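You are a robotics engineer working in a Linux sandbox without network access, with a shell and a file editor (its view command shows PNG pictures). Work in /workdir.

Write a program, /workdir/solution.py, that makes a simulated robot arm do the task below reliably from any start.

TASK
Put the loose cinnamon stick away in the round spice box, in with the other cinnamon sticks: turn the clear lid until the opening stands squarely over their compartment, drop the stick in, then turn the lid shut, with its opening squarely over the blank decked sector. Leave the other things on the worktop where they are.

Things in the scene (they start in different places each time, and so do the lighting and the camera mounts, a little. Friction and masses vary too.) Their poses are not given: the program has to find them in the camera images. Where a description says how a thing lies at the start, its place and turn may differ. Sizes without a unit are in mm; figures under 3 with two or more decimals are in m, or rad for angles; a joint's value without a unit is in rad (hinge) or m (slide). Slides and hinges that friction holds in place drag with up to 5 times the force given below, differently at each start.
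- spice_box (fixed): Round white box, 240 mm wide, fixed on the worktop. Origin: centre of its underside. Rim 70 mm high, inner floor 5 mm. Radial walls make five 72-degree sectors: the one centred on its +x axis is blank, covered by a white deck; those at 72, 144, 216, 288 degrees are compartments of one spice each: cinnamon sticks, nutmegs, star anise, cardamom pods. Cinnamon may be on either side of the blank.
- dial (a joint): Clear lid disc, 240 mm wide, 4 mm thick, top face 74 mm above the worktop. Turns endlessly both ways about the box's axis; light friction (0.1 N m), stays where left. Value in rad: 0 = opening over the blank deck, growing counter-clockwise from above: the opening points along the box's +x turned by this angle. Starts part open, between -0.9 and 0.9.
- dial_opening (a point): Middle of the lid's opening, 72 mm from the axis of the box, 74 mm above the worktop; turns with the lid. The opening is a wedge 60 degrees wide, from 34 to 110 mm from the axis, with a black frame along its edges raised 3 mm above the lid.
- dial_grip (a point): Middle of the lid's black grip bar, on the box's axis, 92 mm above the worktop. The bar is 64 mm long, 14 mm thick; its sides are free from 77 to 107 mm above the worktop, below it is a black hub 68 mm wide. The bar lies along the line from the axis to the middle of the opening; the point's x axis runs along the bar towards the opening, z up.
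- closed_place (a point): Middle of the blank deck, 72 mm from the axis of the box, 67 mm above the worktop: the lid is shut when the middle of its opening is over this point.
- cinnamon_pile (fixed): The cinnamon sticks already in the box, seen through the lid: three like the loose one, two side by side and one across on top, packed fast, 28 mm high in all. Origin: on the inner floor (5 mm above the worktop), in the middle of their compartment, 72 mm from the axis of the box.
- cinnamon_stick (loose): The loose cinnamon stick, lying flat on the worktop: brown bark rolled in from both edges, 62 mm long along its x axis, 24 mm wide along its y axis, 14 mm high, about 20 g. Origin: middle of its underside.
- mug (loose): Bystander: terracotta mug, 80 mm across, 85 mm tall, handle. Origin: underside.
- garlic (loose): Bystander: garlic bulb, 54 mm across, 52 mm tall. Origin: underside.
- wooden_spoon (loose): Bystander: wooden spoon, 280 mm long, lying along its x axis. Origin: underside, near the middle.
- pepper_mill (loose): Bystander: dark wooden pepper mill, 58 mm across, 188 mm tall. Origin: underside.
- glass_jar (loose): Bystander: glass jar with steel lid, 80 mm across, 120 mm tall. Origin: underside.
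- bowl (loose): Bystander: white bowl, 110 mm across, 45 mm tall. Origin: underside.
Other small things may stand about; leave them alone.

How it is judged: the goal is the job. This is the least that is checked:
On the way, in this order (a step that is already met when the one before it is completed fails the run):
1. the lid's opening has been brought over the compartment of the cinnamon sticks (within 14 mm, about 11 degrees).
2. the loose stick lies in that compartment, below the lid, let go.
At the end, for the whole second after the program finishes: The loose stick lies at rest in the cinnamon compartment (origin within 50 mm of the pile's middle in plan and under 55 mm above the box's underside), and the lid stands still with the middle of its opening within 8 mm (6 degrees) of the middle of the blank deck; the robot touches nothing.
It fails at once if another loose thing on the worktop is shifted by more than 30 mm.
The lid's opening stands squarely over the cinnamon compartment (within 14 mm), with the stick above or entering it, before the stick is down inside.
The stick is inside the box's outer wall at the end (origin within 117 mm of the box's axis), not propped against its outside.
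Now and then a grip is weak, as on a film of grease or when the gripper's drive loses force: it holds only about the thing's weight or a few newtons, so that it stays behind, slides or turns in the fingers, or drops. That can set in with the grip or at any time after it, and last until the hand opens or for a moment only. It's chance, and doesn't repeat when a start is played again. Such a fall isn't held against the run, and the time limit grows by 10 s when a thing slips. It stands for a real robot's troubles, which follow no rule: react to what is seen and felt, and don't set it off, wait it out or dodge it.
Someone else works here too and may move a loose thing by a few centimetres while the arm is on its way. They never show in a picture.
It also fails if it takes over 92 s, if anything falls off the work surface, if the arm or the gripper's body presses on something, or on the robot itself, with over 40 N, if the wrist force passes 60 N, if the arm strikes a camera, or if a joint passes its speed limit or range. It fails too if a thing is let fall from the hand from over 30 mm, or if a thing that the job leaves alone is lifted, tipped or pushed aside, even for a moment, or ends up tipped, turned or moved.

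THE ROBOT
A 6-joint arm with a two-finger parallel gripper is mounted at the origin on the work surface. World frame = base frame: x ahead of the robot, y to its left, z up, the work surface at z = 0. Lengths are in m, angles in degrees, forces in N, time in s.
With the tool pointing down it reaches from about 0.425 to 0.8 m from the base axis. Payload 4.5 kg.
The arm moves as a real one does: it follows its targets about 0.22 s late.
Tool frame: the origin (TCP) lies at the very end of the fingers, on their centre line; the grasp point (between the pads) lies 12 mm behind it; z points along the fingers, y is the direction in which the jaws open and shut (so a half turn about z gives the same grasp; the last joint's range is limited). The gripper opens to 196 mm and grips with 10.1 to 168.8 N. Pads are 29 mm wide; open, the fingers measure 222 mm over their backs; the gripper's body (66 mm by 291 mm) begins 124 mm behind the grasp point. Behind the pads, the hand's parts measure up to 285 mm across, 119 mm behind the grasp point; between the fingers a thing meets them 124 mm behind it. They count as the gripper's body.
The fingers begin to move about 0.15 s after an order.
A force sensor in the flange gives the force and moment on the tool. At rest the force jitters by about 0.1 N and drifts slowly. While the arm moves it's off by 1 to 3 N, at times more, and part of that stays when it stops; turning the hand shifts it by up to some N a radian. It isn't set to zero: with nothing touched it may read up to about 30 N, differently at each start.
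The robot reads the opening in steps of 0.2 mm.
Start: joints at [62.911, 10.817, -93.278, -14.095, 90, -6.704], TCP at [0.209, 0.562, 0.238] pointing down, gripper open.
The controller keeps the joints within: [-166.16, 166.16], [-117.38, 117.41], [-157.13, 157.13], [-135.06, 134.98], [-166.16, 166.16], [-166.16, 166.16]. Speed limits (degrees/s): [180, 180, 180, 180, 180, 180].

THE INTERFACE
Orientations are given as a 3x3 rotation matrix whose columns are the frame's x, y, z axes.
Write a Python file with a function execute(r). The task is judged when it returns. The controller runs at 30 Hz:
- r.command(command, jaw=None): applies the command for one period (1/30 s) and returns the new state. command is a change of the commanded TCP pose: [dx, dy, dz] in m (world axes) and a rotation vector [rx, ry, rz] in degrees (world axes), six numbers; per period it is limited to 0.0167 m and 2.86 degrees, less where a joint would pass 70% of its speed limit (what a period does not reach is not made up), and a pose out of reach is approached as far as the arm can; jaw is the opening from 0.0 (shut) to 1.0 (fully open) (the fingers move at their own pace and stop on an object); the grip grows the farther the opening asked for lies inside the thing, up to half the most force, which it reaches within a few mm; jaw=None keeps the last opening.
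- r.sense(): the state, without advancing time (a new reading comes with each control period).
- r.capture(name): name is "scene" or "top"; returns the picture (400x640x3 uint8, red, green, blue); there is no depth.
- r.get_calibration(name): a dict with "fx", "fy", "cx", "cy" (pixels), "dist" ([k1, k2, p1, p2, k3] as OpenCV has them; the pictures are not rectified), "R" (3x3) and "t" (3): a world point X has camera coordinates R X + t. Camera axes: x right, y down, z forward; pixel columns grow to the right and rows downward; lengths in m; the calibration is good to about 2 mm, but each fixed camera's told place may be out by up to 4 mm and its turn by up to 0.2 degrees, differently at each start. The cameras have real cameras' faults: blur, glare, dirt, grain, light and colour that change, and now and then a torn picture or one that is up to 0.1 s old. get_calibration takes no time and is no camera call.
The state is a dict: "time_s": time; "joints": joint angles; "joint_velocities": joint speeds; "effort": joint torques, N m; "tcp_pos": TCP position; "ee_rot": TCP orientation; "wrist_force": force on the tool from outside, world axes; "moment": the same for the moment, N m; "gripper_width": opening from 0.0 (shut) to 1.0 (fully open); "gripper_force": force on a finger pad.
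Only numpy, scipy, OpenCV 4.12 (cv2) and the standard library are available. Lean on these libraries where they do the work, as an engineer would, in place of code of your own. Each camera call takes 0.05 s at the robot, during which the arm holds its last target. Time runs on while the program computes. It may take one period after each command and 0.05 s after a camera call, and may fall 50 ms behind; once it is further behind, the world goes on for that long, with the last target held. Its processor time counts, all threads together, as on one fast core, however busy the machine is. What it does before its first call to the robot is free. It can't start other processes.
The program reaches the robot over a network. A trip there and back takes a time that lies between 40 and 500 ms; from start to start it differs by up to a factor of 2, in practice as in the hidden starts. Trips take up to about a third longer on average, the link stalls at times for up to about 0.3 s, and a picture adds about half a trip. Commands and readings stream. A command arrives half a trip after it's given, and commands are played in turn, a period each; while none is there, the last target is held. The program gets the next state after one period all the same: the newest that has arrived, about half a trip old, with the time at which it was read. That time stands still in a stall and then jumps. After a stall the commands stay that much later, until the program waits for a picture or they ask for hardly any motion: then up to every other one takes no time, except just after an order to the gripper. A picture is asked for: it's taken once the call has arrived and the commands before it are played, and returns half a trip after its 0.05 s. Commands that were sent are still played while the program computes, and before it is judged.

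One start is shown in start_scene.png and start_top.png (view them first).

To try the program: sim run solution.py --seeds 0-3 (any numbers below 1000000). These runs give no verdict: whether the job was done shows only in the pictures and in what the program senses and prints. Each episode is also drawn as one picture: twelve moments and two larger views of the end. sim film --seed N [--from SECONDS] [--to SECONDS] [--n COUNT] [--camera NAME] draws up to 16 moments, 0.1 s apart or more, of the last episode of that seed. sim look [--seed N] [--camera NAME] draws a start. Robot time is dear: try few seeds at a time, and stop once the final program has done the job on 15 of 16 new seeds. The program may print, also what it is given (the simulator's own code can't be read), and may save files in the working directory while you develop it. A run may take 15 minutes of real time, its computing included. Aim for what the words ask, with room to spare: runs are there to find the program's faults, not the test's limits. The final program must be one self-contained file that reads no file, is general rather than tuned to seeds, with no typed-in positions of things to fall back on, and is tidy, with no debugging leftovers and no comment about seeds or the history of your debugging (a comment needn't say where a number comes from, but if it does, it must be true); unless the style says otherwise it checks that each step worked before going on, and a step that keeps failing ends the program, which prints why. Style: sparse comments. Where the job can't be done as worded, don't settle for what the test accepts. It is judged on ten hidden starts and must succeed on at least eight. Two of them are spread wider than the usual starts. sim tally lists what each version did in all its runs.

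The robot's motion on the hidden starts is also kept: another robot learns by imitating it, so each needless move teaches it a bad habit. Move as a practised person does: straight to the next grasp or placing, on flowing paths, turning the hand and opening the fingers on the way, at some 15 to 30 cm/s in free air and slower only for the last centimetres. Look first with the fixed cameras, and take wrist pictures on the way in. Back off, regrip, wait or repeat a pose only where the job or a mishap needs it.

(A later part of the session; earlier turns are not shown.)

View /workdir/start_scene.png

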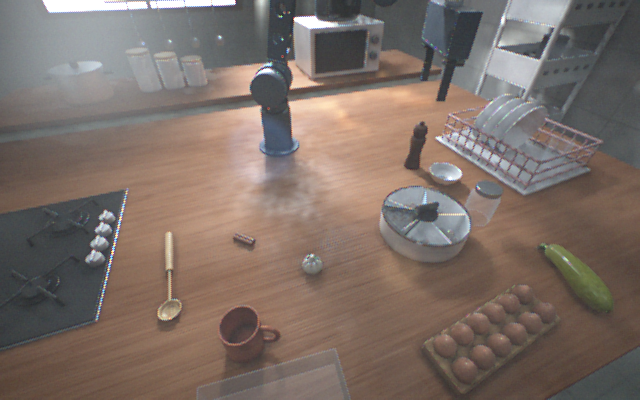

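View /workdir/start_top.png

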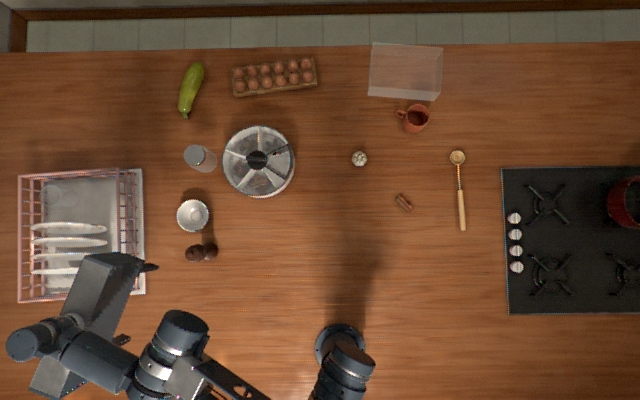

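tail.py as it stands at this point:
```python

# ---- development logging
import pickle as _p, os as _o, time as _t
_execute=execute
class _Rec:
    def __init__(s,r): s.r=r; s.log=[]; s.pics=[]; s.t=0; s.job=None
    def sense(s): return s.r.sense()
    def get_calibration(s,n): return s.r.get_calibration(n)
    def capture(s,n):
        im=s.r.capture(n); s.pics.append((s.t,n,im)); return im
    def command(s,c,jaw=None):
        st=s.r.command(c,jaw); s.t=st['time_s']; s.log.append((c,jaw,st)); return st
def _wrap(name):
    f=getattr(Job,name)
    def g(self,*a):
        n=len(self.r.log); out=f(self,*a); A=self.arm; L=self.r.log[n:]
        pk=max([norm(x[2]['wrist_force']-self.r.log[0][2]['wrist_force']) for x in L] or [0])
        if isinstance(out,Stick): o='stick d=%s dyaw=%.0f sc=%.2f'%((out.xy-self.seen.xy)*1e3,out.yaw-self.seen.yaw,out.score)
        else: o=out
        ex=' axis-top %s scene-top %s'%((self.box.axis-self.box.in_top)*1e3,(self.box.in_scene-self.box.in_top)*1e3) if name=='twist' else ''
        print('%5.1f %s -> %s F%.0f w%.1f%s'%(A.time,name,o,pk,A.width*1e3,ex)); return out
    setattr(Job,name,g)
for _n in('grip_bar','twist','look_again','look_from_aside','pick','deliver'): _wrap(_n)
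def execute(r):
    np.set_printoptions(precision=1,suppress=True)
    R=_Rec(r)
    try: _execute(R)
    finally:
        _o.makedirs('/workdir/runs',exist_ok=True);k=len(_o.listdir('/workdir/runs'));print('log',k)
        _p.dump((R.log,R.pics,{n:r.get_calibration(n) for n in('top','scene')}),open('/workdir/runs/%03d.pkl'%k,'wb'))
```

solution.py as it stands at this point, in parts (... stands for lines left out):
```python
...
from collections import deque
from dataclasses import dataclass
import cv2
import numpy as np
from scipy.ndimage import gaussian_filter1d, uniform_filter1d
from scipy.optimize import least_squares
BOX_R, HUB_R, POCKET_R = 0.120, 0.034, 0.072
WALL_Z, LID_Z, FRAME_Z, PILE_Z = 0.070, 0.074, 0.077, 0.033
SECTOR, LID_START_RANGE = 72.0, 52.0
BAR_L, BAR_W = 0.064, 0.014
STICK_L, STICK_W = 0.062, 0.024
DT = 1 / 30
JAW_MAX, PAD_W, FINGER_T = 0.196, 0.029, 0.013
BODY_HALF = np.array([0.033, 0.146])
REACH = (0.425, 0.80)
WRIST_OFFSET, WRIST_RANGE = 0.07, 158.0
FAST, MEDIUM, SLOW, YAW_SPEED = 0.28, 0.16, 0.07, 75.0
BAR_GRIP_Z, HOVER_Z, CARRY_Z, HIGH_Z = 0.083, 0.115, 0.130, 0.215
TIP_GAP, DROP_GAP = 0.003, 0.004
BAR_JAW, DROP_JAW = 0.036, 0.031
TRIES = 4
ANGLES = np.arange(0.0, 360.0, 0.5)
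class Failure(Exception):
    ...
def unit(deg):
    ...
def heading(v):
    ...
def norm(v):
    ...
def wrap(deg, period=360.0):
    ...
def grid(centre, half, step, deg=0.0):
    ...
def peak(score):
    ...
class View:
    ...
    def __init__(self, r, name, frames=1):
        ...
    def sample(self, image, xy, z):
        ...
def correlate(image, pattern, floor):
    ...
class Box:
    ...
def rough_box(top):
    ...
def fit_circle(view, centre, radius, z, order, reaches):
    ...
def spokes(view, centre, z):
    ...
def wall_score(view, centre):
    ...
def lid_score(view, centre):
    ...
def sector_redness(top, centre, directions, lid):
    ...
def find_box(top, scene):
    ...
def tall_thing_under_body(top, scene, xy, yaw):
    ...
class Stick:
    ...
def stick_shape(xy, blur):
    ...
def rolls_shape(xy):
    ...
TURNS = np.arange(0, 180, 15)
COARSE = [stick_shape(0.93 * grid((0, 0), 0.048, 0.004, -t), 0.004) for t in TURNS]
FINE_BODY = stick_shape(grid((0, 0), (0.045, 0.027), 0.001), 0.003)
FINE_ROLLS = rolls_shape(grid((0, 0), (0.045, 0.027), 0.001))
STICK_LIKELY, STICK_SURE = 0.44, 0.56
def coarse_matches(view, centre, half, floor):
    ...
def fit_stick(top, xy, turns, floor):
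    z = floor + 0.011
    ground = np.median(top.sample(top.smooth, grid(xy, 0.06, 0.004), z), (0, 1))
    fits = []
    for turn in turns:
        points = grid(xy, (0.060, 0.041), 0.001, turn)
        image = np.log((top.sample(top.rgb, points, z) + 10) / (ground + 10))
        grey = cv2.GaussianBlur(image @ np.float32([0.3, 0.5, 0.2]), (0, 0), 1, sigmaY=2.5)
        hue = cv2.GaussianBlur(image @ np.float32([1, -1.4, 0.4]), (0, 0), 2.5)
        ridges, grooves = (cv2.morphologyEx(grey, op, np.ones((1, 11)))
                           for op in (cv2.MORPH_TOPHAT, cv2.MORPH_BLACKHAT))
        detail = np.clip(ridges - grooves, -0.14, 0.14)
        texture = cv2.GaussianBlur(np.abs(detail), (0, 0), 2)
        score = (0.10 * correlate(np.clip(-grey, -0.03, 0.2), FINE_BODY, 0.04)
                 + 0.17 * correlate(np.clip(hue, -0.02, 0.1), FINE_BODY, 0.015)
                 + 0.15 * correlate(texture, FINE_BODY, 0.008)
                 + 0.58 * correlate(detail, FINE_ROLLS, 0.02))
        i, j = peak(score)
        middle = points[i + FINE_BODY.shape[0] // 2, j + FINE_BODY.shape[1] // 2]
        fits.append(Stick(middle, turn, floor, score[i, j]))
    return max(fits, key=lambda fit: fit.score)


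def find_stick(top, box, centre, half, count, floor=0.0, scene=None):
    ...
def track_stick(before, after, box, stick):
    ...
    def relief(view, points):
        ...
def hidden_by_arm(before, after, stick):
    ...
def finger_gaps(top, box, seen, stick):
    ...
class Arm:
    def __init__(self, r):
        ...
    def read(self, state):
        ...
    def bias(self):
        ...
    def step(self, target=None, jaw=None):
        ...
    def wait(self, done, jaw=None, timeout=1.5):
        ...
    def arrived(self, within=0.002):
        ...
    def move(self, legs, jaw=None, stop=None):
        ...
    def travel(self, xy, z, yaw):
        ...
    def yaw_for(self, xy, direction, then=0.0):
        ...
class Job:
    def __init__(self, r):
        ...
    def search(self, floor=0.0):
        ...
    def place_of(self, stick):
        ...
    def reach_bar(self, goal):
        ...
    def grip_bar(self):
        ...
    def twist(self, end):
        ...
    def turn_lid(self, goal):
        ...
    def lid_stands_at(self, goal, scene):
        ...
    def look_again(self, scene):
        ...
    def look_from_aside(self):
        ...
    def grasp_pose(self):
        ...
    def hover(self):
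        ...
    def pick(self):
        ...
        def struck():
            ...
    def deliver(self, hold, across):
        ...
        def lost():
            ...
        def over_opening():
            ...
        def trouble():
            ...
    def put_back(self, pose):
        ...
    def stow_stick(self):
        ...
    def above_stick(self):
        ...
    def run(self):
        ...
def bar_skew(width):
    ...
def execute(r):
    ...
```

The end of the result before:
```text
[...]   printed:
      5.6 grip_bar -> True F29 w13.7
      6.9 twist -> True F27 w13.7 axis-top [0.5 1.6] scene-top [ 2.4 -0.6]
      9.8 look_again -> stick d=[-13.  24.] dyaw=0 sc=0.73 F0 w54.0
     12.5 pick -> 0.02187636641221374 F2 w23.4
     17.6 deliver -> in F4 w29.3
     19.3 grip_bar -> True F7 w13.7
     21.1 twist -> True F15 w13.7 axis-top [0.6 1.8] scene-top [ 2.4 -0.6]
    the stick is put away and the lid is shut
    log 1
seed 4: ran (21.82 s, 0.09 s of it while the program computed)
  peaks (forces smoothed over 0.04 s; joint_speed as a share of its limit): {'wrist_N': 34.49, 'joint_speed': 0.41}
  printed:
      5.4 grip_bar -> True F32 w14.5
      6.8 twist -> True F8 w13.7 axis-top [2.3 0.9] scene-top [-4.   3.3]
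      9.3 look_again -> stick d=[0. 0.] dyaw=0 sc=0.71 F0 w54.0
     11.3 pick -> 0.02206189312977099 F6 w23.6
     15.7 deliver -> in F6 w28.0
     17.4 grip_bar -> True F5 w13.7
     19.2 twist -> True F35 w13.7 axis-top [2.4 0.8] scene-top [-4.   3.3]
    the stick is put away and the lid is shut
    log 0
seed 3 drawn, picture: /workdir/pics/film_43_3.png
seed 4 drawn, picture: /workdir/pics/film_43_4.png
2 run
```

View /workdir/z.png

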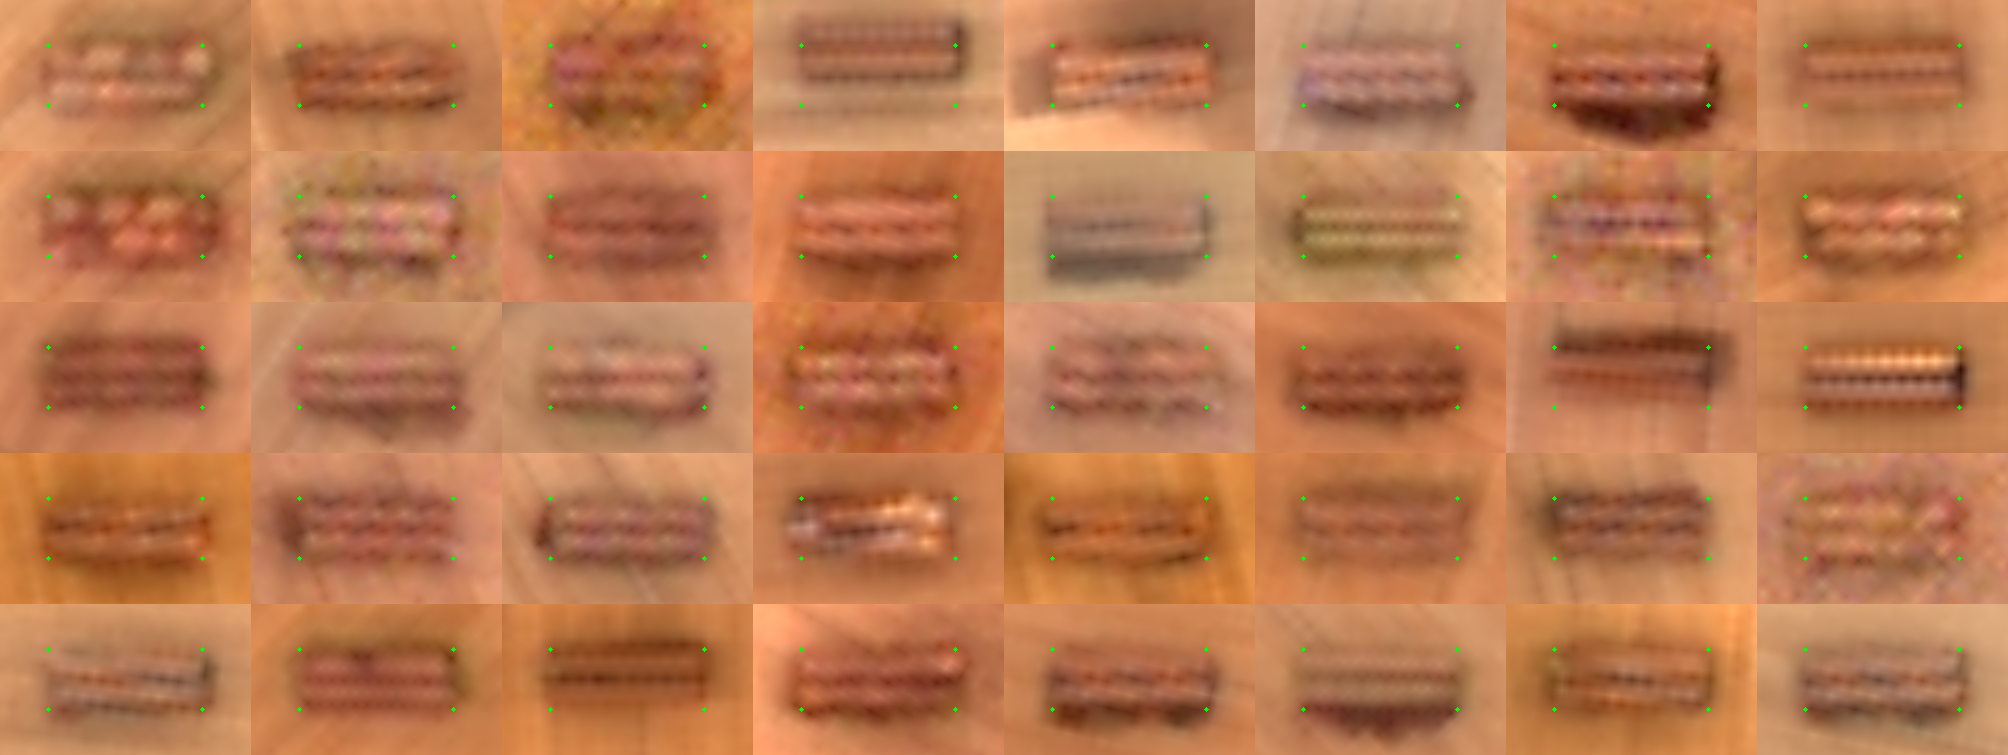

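```bash
cd /workdir; python3 - <<'E'
s=open('solution.py').read()
s=s.replace('0.17 * correlate(np.clip(hue, -0.02, 0.1)','0.24 * correlate(lit * np.clip(hue, -0.02, 0.1)').replace('0.58 * correlate','0.51 * correlate')
s=s.replace("        texture = cv2.G","        lit = np.clip((cv2.GaussianBlur(grey, (0, 0), 2) + 0.65) / 0.25, 0, 1)\n        texture = cv2.G")
open('solution.py','w').write(s)
E
OMP_NUM_THREADS=1 python3 ev.py | awk '{printf "%s ",$0; if(NR%2==0)print ""}' | sed 's/(array[^)]*), np.int64(0))//g'
cat > tr.py <<'E'
import pickle,sys,numpy as np
np.set_printoptions(precision=1,suppress=True,linewidth=200)
log,pics,cal=pickle.load(open('runs/%03d.pkl'%int(sys.argv[1]),'rb'))
a,b=map(float,sys.argv[2:4]);k=int(sys.argv[4]) if len(sys.argv)>4 else 2
s0=log[0][2];cmd=np.array(s0['tcp_pos']);y=np.degrees(np.arctan2(s0['ee_rot'][1,0],s0['ee_rot'][0,0]))
for i,(c,j,s) in enumerate(log):
    cmd=cmd+c[:3];y+=c[5]
    if a<s['time_s']<b and i%k==0: print('%.2f'%s['time_s'],cmd*1e3,'%.1f'%y,s['tcp_pos']*1e3,'%.1f'%np.degrees(np.arctan2(s['ee_rot'][1,0],s['ee_rot'][0,0])),'j',j and round(j*196,1),'w%.1f g%.0f'%(s['gripper_width']*196,s['gripper_force']),s['wrist_force']-s0['wrist_force'],'Mz%.2f'%(s['moment'][2]-s0['moment'][2]))
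E
python3 tr.py 0 4.2 7.2; echo; python3 tr.py 0 16.8 19.8; echo;  python3 tr.py 0 10.6 12
```

View /workdir/z.png

View /workdir/pics/film_43_4.png

```text
0 0.17 [ 0.51 -0.17] 0.65 [15. 15.]  1 0.17 [ 0.48 -0.19] 0.71 [15. 15.]  
2 0.16 [ 0.61 -0.24] 0.65 [15. 15.]  3 0.16 [ 0.5  -0.36] 0.62 [15. 15.]  
4 0.24 [ 0.58 -0.1 ] 0.66 [15. 15.]  5 0.17 [ 0.48 -0.25] 0.77 [15. 15.]  
6 0.17 [ 0.54 -0.36] 0.69 [15. 15.]  7 0.16 [ 0.59 -0.34] 0.77 [15. 15.]  
8 0.16 [ 0.38 -0.26] 0.57 [15. 15.]  9 0.17 [ 0.44 -0.26] 0.61 [15. 15.]  
10 0.17 [ 0.46 -0.14] 0.71 [15. 15.]  11 0.17 [ 0.61 -0.09] 0.67 [15. 15.]  
12 0.16 [ 0.46 -0.35] 0.61 [15. 15.]  13 0.16 [ 0.44 -0.16] 0.63 [15. 15.]  
14 0.18 [ 0.58 -0.26] 0.71 [15. 15.] None 15 0.18 [ 0.58 -0.1 ] 0.66 [ 9.5 15. ]  
16 0.17 [ 0.57 -0.35] 0.74 [15. 15.]  17 0.16 [ 0.64 -0.21] 0.72 [15. 15.]  
18 0.17 [ 0.39 -0.32] 0.70 [15. 15.]  19 1.01 [ 0.55 -0.35] 0.56 [15. 15.]  
20 0.17 [ 0.4 -0.2] 0.77 [15. 15.]  21 0.17 [ 0.4  -0.35] 0.67 [15. 15.] None 
22 0.17 [ 0.42 -0.23] 0.65 [15. 15.]  23 0.19 [ 0.53 -0.25] 0.77 [15. 15.]  
24 0.17 [ 0.61 -0.33] 0.71 [15. 15.]  25 0.19 [ 0.42 -0.27] 0.79 [15. 15.]  
26 0.18 [ 0.55 -0.2 ] 0.73 [15. 15.]  27 0.16 [ 0.54 -0.21] 0.58 [15. 15.]  
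28 0.19 [ 0.62 -0.2 ] 0.71 [ 8.5 15. ] None 29 0.17 [ 0.58 -0.26] 0.74 [15. 15.]  
30 0.17 [ 0.44 -0.18] 0.74 [15. 15.]  31 0.99 [ 0.55 -0.25] 0.56 [15. 15.]  
32 0.16 [ 0.52 -0.31] 0.72 [15. 15.]  33 0.16 [ 0.53 -0.2 ] 0.77 [15. 15.]  
34 0.16 [ 0.48 -0.27] 0.64 [15. 15.]  35 0.16 [ 0.41 -0.17] 0.70 [15. 15.]  
36 0.16 [ 0.35 -0.35] 0.67 [15. 15.]  37 0.97 [ 0.46 -0.26] 0.51 [15. 15.]  
38 0.17 [ 0.47 -0.4 ] 0.76 [15. 15.]  39 0.17 [ 0.42 -0.34] 0.72 [15. 15.]  
4.23 [591.  251.3  83. ] 77.0 [591.2 251.3  83.8] 77.0 j 18.6 w23.4 g0 [ 0.6 -0.4  0.5] Mz-0.01
4.30 [591.  251.3  83. ] 77.0 [591.2 251.3  83.6] 77.0 j 18.6 w23.4 g0 [ 0.4 -0.4  0.2] Mz-0.01
4.36 [591.  251.3  83. ] 77.0 [591.2 251.3  83.6] 77.0 j 18.6 w23.4 g0 [ 0.4 -0.5  0.6] Mz0.00
4.43 [591.  251.3  83. ] 77.0 [591.1 251.3  83.5] 77.0 j 18.1 w21.7 g0 [ 0.5 -0.5  0.6] Mz-0.01
4.49 [591.  251.3  83. ] 77.0 [591.1 251.3  83.5] 77.0 j 17.5 w21.3 g0 [ 0.6 -0.3  0.4] Mz-0.00
4.56 [591.  251.3  83. ] 77.0 [591.1 251.3  83.4] 77.0 j 17.3 w21.3 g0 [ 0.6 -0.4  0.4] Mz-0.01
4.63 [591.  251.3  83. ] 77.0 [591.5 251.2  83.6] 77.0 j 17.2 w20.0 g7 [16.2  2.1 -9.9] Mz-0.10
4.70 [593.9 250.6  83. ] 77.0 [591.9 251.   83.6] 77.0 j 15.5 w19.1 g8 [ 19.3   2.7 -10.9] Mz-0.13
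4.77 [594.4 250.5  83. ] 77.0 [592.1 251.   83.5] 77.0 j 14.9 w18.7 g9 [ 19.1   2.8 -10.6] Mz-0.14
4.83 [594.4 250.5  83. ] 77.0 [592.1 251.   83.6] 77.0 j 14.7 w18.6 g10 [ 21.7   3.4 -12.6] Mz-0.14
4.89 [594.4 250.5  83. ] 77.0 [592.4 250.9  83.6] 77.0 j 14.4 w18.0 g11 [ 25.4   4.6 -15.8] Mz-0.17
4.96 [594.3 250.5  83. ] 77.0 [592.5 250.9  83.6] 77.0 j 13.8 w17.8 g12 [ 25.7   4.9 -16.2] Mz-0.18
5.03 [594.4 250.5  83. ] 77.0 [592.8 250.9  83.5] 77.0 j 13.6 w17.4 g4 [10.3  2.6 -5.6] Mz-0.07
5.10 [594.6 250.4  83. ] 77.0 [593.5 250.7  83.5] 77.0 j 12.9 w16.1 g3 [ 8.1  2.1 -4. ] Mz-0.06
5.16 [594.5 250.4  83. ] 77.0 [593.9 250.6  83.5] 77.0 j 11.8 w15.4 g2 [ 5.3  1.1 -1.6] Mz-0.05
5.23 [594.5 250.4  83. ] 77.0 [594.2 250.6  83.4] 77.0 j 11.0 w14.8 g1 [2.8 0.1 0.3] Mz-0.02
5.30 [594.5 250.4  83. ] 77.0 [594.3 250.6  83.4] 77.0 j 11.0 w14.7 g8 [ 1.4 -0.1  1.7] Mz-0.19
5.36 [594.5 250.4  83. ] 77.0 [594.3 250.6  83.4] 77.0 j 11.0 w14.5 g19 [ 0.1 -0.2  2.6] Mz-0.36
5.43 [594.2 250.6  83. ] 77.5 [594.3 250.6  83.4] 77.0 j None w14.3 g25 [-1.9 -0.6  4.1] Mz-0.36
5.50 [594.3 250.6  83. ] 78.8 [594.3 250.6  83.4] 77.0 j None w14.1 g44 [-3.  -1.4  5.1] Mz-0.35
5.56 [594.3 250.6  83. ] 80.7 [594.3 250.6  83.4] 77.0 j None w13.7 g83 [-3.8 -1.4  5.5] Mz-0.35
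5.62 [594.3 250.6  83. ] 83.4 [594.4 250.6  83.4] 77.0 j None w13.7 g84 [-4.5 -1.7  6.3] Mz-0.34
5.70 [594.3 250.6  83. ] 85.5 [594.3 250.6  83.4] 77.0 j None w13.7 g84 [-4.7 -1.8  6.4] Mz-0.34
5.77 [594.3 250.6  83. ] 86.7 [594.3 250.6  83.4] 77.1 j None w13.7 g84 [-4.6 -1.8  6.3] Mz-0.35
5.83 [594.3 250.6  83. ] 87.5 [594.4 250.6  83.4] 77.5 j None w13.7 g84 [-4.2 -2.1  6.2] Mz-0.36
5.89 [594.3 250.6  83. ] 88.8 [594.4 250.6  83.4] 78.3 j None w13.7 g84 [-3.7 -2.1  5.4] Mz-0.36
5.96 [594.3 250.6  83. ] 90.5 [594.4 250.6  83.4] 79.6 j None w13.7 g84 [-2.4 -1.9  4.8] Mz-0.37
6.03 [594.4 250.6  83. ] 93.1 [594.4 250.6  83.4] 81.7 j None w13.7 g84 [ 0.5 -1.8  3.4] Mz-0.34
6.10 [594.4 250.5  83. ] 96.0 [594.4 250.6  83.4] 83.5 j None w13.7 g84 [ 1.4 -1.1  2.5] Mz-0.34
6.17 [594.5 250.6  83. ] 98.4 [594.4 250.5  83.4] 85.0 j None w13.7 g84 [ 2.5 -1.1  0.9] Mz-0.35
6.23 [594.5 250.5  83. ] 99.9 [594.4 250.5  83.4] 86.3 j None w13.7 g84 [ 2.6 -1.   1.9] Mz-0.35
6.30 [594.5 250.5  83. ] 100.5 [594.4 250.5  83.4] 87.7 j None w13.7 g84 [ 1.9 -1.3  2.3] Mz-0.35
6.37 [594.6 250.5  83. ] 100.5 [594.5 250.5  83.4] 89.4 j None w13.7 g84 [ 1.6 -1.3  2.2] Mz-0.37
6.42 [594.6 250.6  83. ] 100.5 [594.5 250.5  83.4] 91.2 j None w13.7 g84 [ 1.9 -1.2  1.3] Mz-0.35
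6.49 [594.6 250.6  83. ] 100.5 [594.5 250.6  83.4] 93.5 j None w13.7 g84 [ 1.9 -1.2  2.3] Mz-0.35
6.57 [594.6 250.6  83. ] 100.5 [594.6 250.6  83.4] 96.0 j None w13.7 g84 [ 1.7 -1.   2.7] Mz-0.33
6.61 [594.6 250.6  83. ] 100.5 [594.6 250.6  83.4] 97.2 j None w13.7 g84 [ 1.4 -1.7  2.8] Mz-0.34
6.70 [594.6 250.6  83. ] 100.5 [594.6 250.6  83.4] 98.9 j None w13.7 g84 [ 1.1 -2.3  2.9] Mz-0.32
6.76 [594.6 250.6  83. ] 100.5 [594.6 250.6  83.4] 99.5 j None w13.7 g84 [ 0.3 -2.   3.3] Mz-0.32
6.82 [594.6 250.6  83. ] 100.5 [594.6 250.6  83.4] 99.9 j 36.0 w13.7 g84 [-0.3 -2.3  3.8] Mz-0.31
6.90 [594.6 250.6  83. ] 100.5 [594.6 250.6  83.4] 100.2 j 36.0 w13.7 g84 [-0.9 -2.7  4.8] Mz-0.32
6.95 [594.6 250.6  83. ] 100.5 [594.6 250.6  83.4] 100.3 j 36.0 w13.7 g84 [-1.5 -3.   5.3] Mz-0.32
7.03 [594.6 250.6  83. ] 100.5 [594.6 250.6  83.4] 100.4 j 36.0 w13.7 g84 [-1.9 -3.2  5.4] Mz-0.33
7.10 [594.6 250.6  83.1] 100.5 [594.5 250.6  83.1] 100.5 j None w21.3 g0 [ 1.3 -1.3  0.3] Mz0.02
7.16 [594.6 250.6  84.1] 100.5 [594.5 250.6  83. ] 100.5 j None w31.0 g0 [ 1.6 -1.2  0.4] Mz0.00

16.81 [595.  248.4  85.5] 100.5 [602.6 210.1  92.4] 100.5 j 31.0 w31.0 g0 [ 1.3 -1.2  1.5] Mz0.01
16.85 [594.6 250.7  85.1] 100.5 [601.6 215.1  91.7] 100.5 j 31.0 w31.0 g0 [ 1.3 -0.9  1. ] Mz0.01
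16.94 [594.5 251.2  85. ] 100.5 [599.  226.1  89.6] 100.5 j 31.0 w31.0 g0 [ 1.5 -0.4  0.7] Mz0.01
17.01 [594.5 251.3  85. ] 100.5 [597.5 233.8  88.2] 100.5 j 11.0 w31.0 g0 [ 2.2 -0.9  0.2] Mz0.01
17.07 [594.5 251.3  85. ] 100.5 [596.3 240.3  87.1] 100.5 j 11.0 w31.0 g0 [ 1.8 -0.1  0.4] Mz0.02
17.14 [594.5 251.3  85. ] 100.5 [595.5 244.9  86.4] 100.5 j 11.0 w31.0 g0 [ 1.2 -0.3 -0. ] Mz0.01
17.21 [594.5 251.3  85. ] 100.5 [595.  247.9  85.9] 100.5 j 11.0 w31.0 g0 [ 1.4 -0.7  0.6] Mz0.01
17.27 [594.5 251.3  85. ] 100.5 [594.8 249.4  85.6] 100.5 j 11.0 w28.4 g0 [ 1.3 -1.3  0.1] Mz-0.00
17.33 [594.5 251.3  85. ] 100.5 [594.6 250.3  85.5] 100.5 j 11.0 w17.6 g0 [ 1.5 -0.8  0.2] Mz0.01
17.41 [594.5 251.3  85. ] 100.5 [594.6 250.6  85.5] 100.5 j 11.0 w13.7 g84 [-0.8 -4.4  2.8] Mz0.25
17.47 [594.6 250.6  85. ] 100.0 [594.6 250.6  85.5] 100.5 j None w13.7 g84 [-1.5 -5.2  3.7] Mz0.21
17.54 [594.6 250.6  85. ] 98.7 [594.7 250.6  85.5] 100.5 j None w13.7 g84 [-2.4 -6.   4.4] Mz0.20
17.60 [594.6 250.6  85. ] 96.8 [594.7 250.6  85.5] 100.5 j None w13.7 g84 [-2.3 -6.2  4.5] Mz0.22
17.67 [594.6 250.6  85. ] 94.1 [594.7 250.6  85.5] 100.4 j None w13.7 g84 [-2.1 -5.9  4.4] Mz0.38
17.74 [594.5 250.6  85. ] 90.7 [594.6 250.6  85.5] 99.9 j None w13.7 g84 [-2.5 -6.3  4.7] Mz0.39
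17.81 [594.5 250.6  85. ] 86.6 [594.6 250.6  85.5] 99.0 j None w13.7 g84 [-3.9 -6.7  6. ] Mz0.38
17.88 [594.4 250.6  85. ] 81.8 [594.6 250.6  85.4] 97.4 j None w13.7 g84 [-6.3 -7.   6. ] Mz0.40
17.94 [594.4 250.6  85. ] 76.8 [594.6 250.6  85.4] 95.2 j None w13.7 g84 [-8.  -7.3  7.2] Mz0.39
18.01 [594.3 250.6  85. ] 71.8 [594.6 250.6  85.4] 92.4 j None w13.7 g84 [-10.8  -8.4   9.4] Mz0.40
18.07 [594.3 250.6  85. ] 66.8 [594.6 250.6  85.4] 89.3 j None w13.7 g84 [-13.4  -8.5  11.8] Mz0.41
18.14 [594.2 250.7  85. ] 61.8 [594.5 250.6  85.4] 84.7 j None w13.7 g84 [-16.8  -8.6  15.5] Mz0.41
18.21 [594.2 250.7  85. ] 56.8 [594.5 250.6  85.4] 80.2 j None w13.7 g84 [-20.3  -9.5  18. ] Mz0.40
18.27 [594.2 250.7  85. ] 51.8 [594.5 250.6  85.4] 76.1 j None w13.7 g84 [-22.9  -9.6  20.4] Mz0.40
18.34 [594.2 250.8  85. ] 46.8 [594.4 250.6  85.4] 70.6 j None w13.7 g84 [-22.3  -9.8  20.2] Mz0.41
18.40 [594.1 250.8  85. ] 42.0 [594.3 250.6  85.4] 66.3 j None w13.7 g84 [-24.3  -9.3  21.8] Mz0.39
18.48 [594.1 250.8  85. ] 37.8 [594.3 250.7  85.4] 60.8 j None w13.7 g84 [-24.5  -7.9  22.2] Mz0.40
18.54 [594.1 250.8  85. ] 34.3 [594.2 250.7  85.4] 55.8 j None w13.7 g84 [-24.7  -8.3  22.3] Mz0.38
18.59 [594.1 250.9  85. ] 31.6 [594.2 250.7  85.4] 52.1 j None w13.7 g84 [-25.8  -8.5  21.4] Mz0.39
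18.68 [594.  250.9  85. ] 29.7 [594.1 250.8  85.4] 46.1 j None w13.7 g84 [-25.9  -7.4  22.2] Mz0.37
18.74 [594.  250.9  85. ] 28.6 [594.1 250.8  85.3] 41.8 j None w13.7 g84 [-25.1  -7.6  22.2] Mz0.37
18.81 [594.  250.9  85. ] 28.5 [594.  250.8  85.4] 38.0 j None w13.7 g84 [-25.5  -8.   21.5] Mz0.35
18.88 [594.  250.9  85. ] 28.5 [594.  250.9  85.4] 34.8 j None w13.7 g84 [-25.1  -8.   22.8] Mz0.36
18.93 [594.  250.9  85. ] 28.5 [594.  250.9  85.4] 32.9 j None w13.7 g84 [-25.   -6.7  22.6] Mz0.35
19.00 [594.  250.9  85. ] 28.5 [594.  250.9  85.4] 30.9 j None w13.7 g84 [-24.8  -6.8  22.5] Mz0.35
19.07 [594.  250.9  85. ] 28.5 [594.  250.9  85.3] 29.8 j None w13.7 g84 [-24.5  -6.6  21.9] Mz0.34
19.14 [594.  250.9  85. ] 28.5 [594.  250.9  85.4] 29.2 j None w13.7 g84 [-24.2  -6.7  21.6] Mz0.34
19.20 [594.  250.9  85. ] 28.5 [594.  250.9  85.4] 29.0 j 36.0 w13.7 g84 [-24.1  -6.8  21.6] Mz0.34
19.27 [594.  250.9  85. ] 28.5 [594.  250.9  85.4] 28.8 j 36.0 w13.7 g84 [-24.   -6.8  21.4] Mz0.34
19.33 [594.  250.9  85. ] 28.5 [594.  250.9  85.4] 28.7 j 36.0 w13.7 g84 [-23.8  -6.8  21.5] Mz0.34
19.40 [594.  250.9  85. ] 28.5 [594.  250.9  85.4] 28.6 j 36.0 w13.7 g84 [-23.9  -6.5  21.4] Mz0.34
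19.48 [594.  250.9  85.1] 28.5 [594.3 251.2  85.5] 28.5 j None w21.2 g0 [0.7 1.9 0.7] Mz-0.02
19.54 [594.  250.9  86.3] 28.5 [594.3 251.2  85.6] 28.5 j None w31.7 g0 [-0.4  1.9 -0. ] Mz-0.02
19.60 [594.  250.9  90.8] 28.5 [594.3 251.2  85.6] 28.5 j None w34.7 g0 [-0.4  1.9  0.1] Mz-0.02
19.67 [594.  250.9  99.7] 28.5 [594.3 251.2  85.6] 28.5 j None w35.6 g0 [-0.1  1.9  0.3] Mz-0.00
19.74 [594.  250.9 111.7] 28.5 [594.2 251.2  85.5] 28.5 j None w36.0 g0 [-0.2  1.9 -0.5] Mz-0.01

10.68 [ 482.2 -187.1    3.6] -19.0 [ 482.7 -187.    21. ] -19.0 j 54.0 w54.0 g0 [0.7 4.1 0.7] Mz0.02
10.73 [ 482.2 -187.1    3.1] -19.0 [ 482.7 -187.    16.8] -19.0 j 54.0 w54.0 g0 [ 0.8  3.2 -0.4] Mz0.02
10.80 [ 482.2 -187.1    3. ] -19.0 [ 482.6 -186.9   12.4] -19.0 j 54.0 w54.0 g0 [ 1.3  3.5 -0.2] Mz0.01
10.87 [ 482.2 -187.1    3. ] -19.0 [ 482.4 -186.9    9. ] -19.0 j None w54.0 g0 [0.5 4.3 0.1] Mz0.02
10.94 [ 482.2 -187.1    3. ] -19.0 [ 482.4 -186.9    6.3] -19.0 j 9.0 w54.0 g0 [ 1.2  4.6 -0. ] Mz0.02
11.01 [ 482.2 -187.1    3. ] -19.0 [ 482.3 -186.9    5. ] -19.0 j 9.0 w54.0 g0 [0.8 4.6 0.3] Mz0.01
11.05 [ 482.2 -187.1    3. ] -19.0 [ 482.3 -187.     4.5] -19.0 j 9.0 w54.0 g0 [0.8 4.6 0.5] Mz0.03
11.13 [ 482.2 -187.1    3. ] -19.0 [ 482.4 -187.     4. ] -19.0 j 9.0 w53.2 g0 [0.9 4.4 0.6] Mz0.02
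11.20 [ 482.2 -187.1    3. ] -19.0 [ 482.4 -187.     3.8] -19.0 j 9.0 w43.6 g0 [1.  4.2 0.3] Mz0.01
11.27 [ 482.2 -187.1    3. ] -19.0 [ 482.4 -187.1    3.6] -19.0 j 9.0 w30.1 g0 [1.  4.3 0.6] Mz0.02
11.34 [ 482.2 -187.1    3.1] -19.0 [ 482.4 -187.1    3.6] -19.0 j 22.1 w23.4 g84 [0.4 4.5 1.7] Mz0.01
11.41 [ 482.2 -187.1    4.1] -19.0 [ 482.4 -187.1    3.6] -19.0 j 22.1 w23.4 g84 [0.5 4.6 1.9] Mz0.01
11.47 [ 482.2 -187.1    7.7] -19.0 [ 482.4 -187.1    3.6] -19.0 j 22.1 w23.4 g84 [0.5 4.6 2.4] Mz0.01
11.54 [ 482.2 -187.1   14.7] -19.0 [ 482.4 -187.1    3.6] -19.0 j 22.1 w23.4 g84 [0.3 4.6 2.3] Mz0.01
11.59 [ 482.2 -187.1   24.4] -19.0 [ 482.4 -187.1    3.6] -19.0 j 22.1 w23.4 g84 [1.6 4.  1.9] Mz0.02
11.68 [ 482.2 -187.1   35. ] -19.0 [ 481.4 -186.6    4.3] -19.0 j 22.1 w23.6 g63 [ 1.3  4.4 -1.6] Mz0.02
11.73 [ 482.2 -187.1   45.7] -19.0 [ 481.  -186.3    6.9] -19.0 j 22.1 w23.6 g63 [ 0.9  4.9 -2.2] Mz0.01
11.81 [ 482.2 -187.1   56.3] -19.0 [ 481.2 -186.5   13.5] -19.0 j 22.1 w23.6 g63 [ 1.3  4.2 -0.8] Mz0.02
11.88 [ 482.2 -187.1   67. ] -19.0 [ 481.5 -186.6   21.4] -19.0 j 22.1 w23.6 g63 [-0.3  3.5 -0.1] Mz0.02
11.94 [ 482.2 -187.1   77.7] -19.0 [ 481.8 -186.8   30.6] -19.0 j 22.1 w23.6 g63 [0.9 3.6 0.5] Mz0.01
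11.98 [ 482.2 -187.1   88.3] -19.0 [ 481.9 -186.8   36.7] -19.0 j 22.1 w23.6 g63 [1.6 4.  0. ] Mz0.02
```

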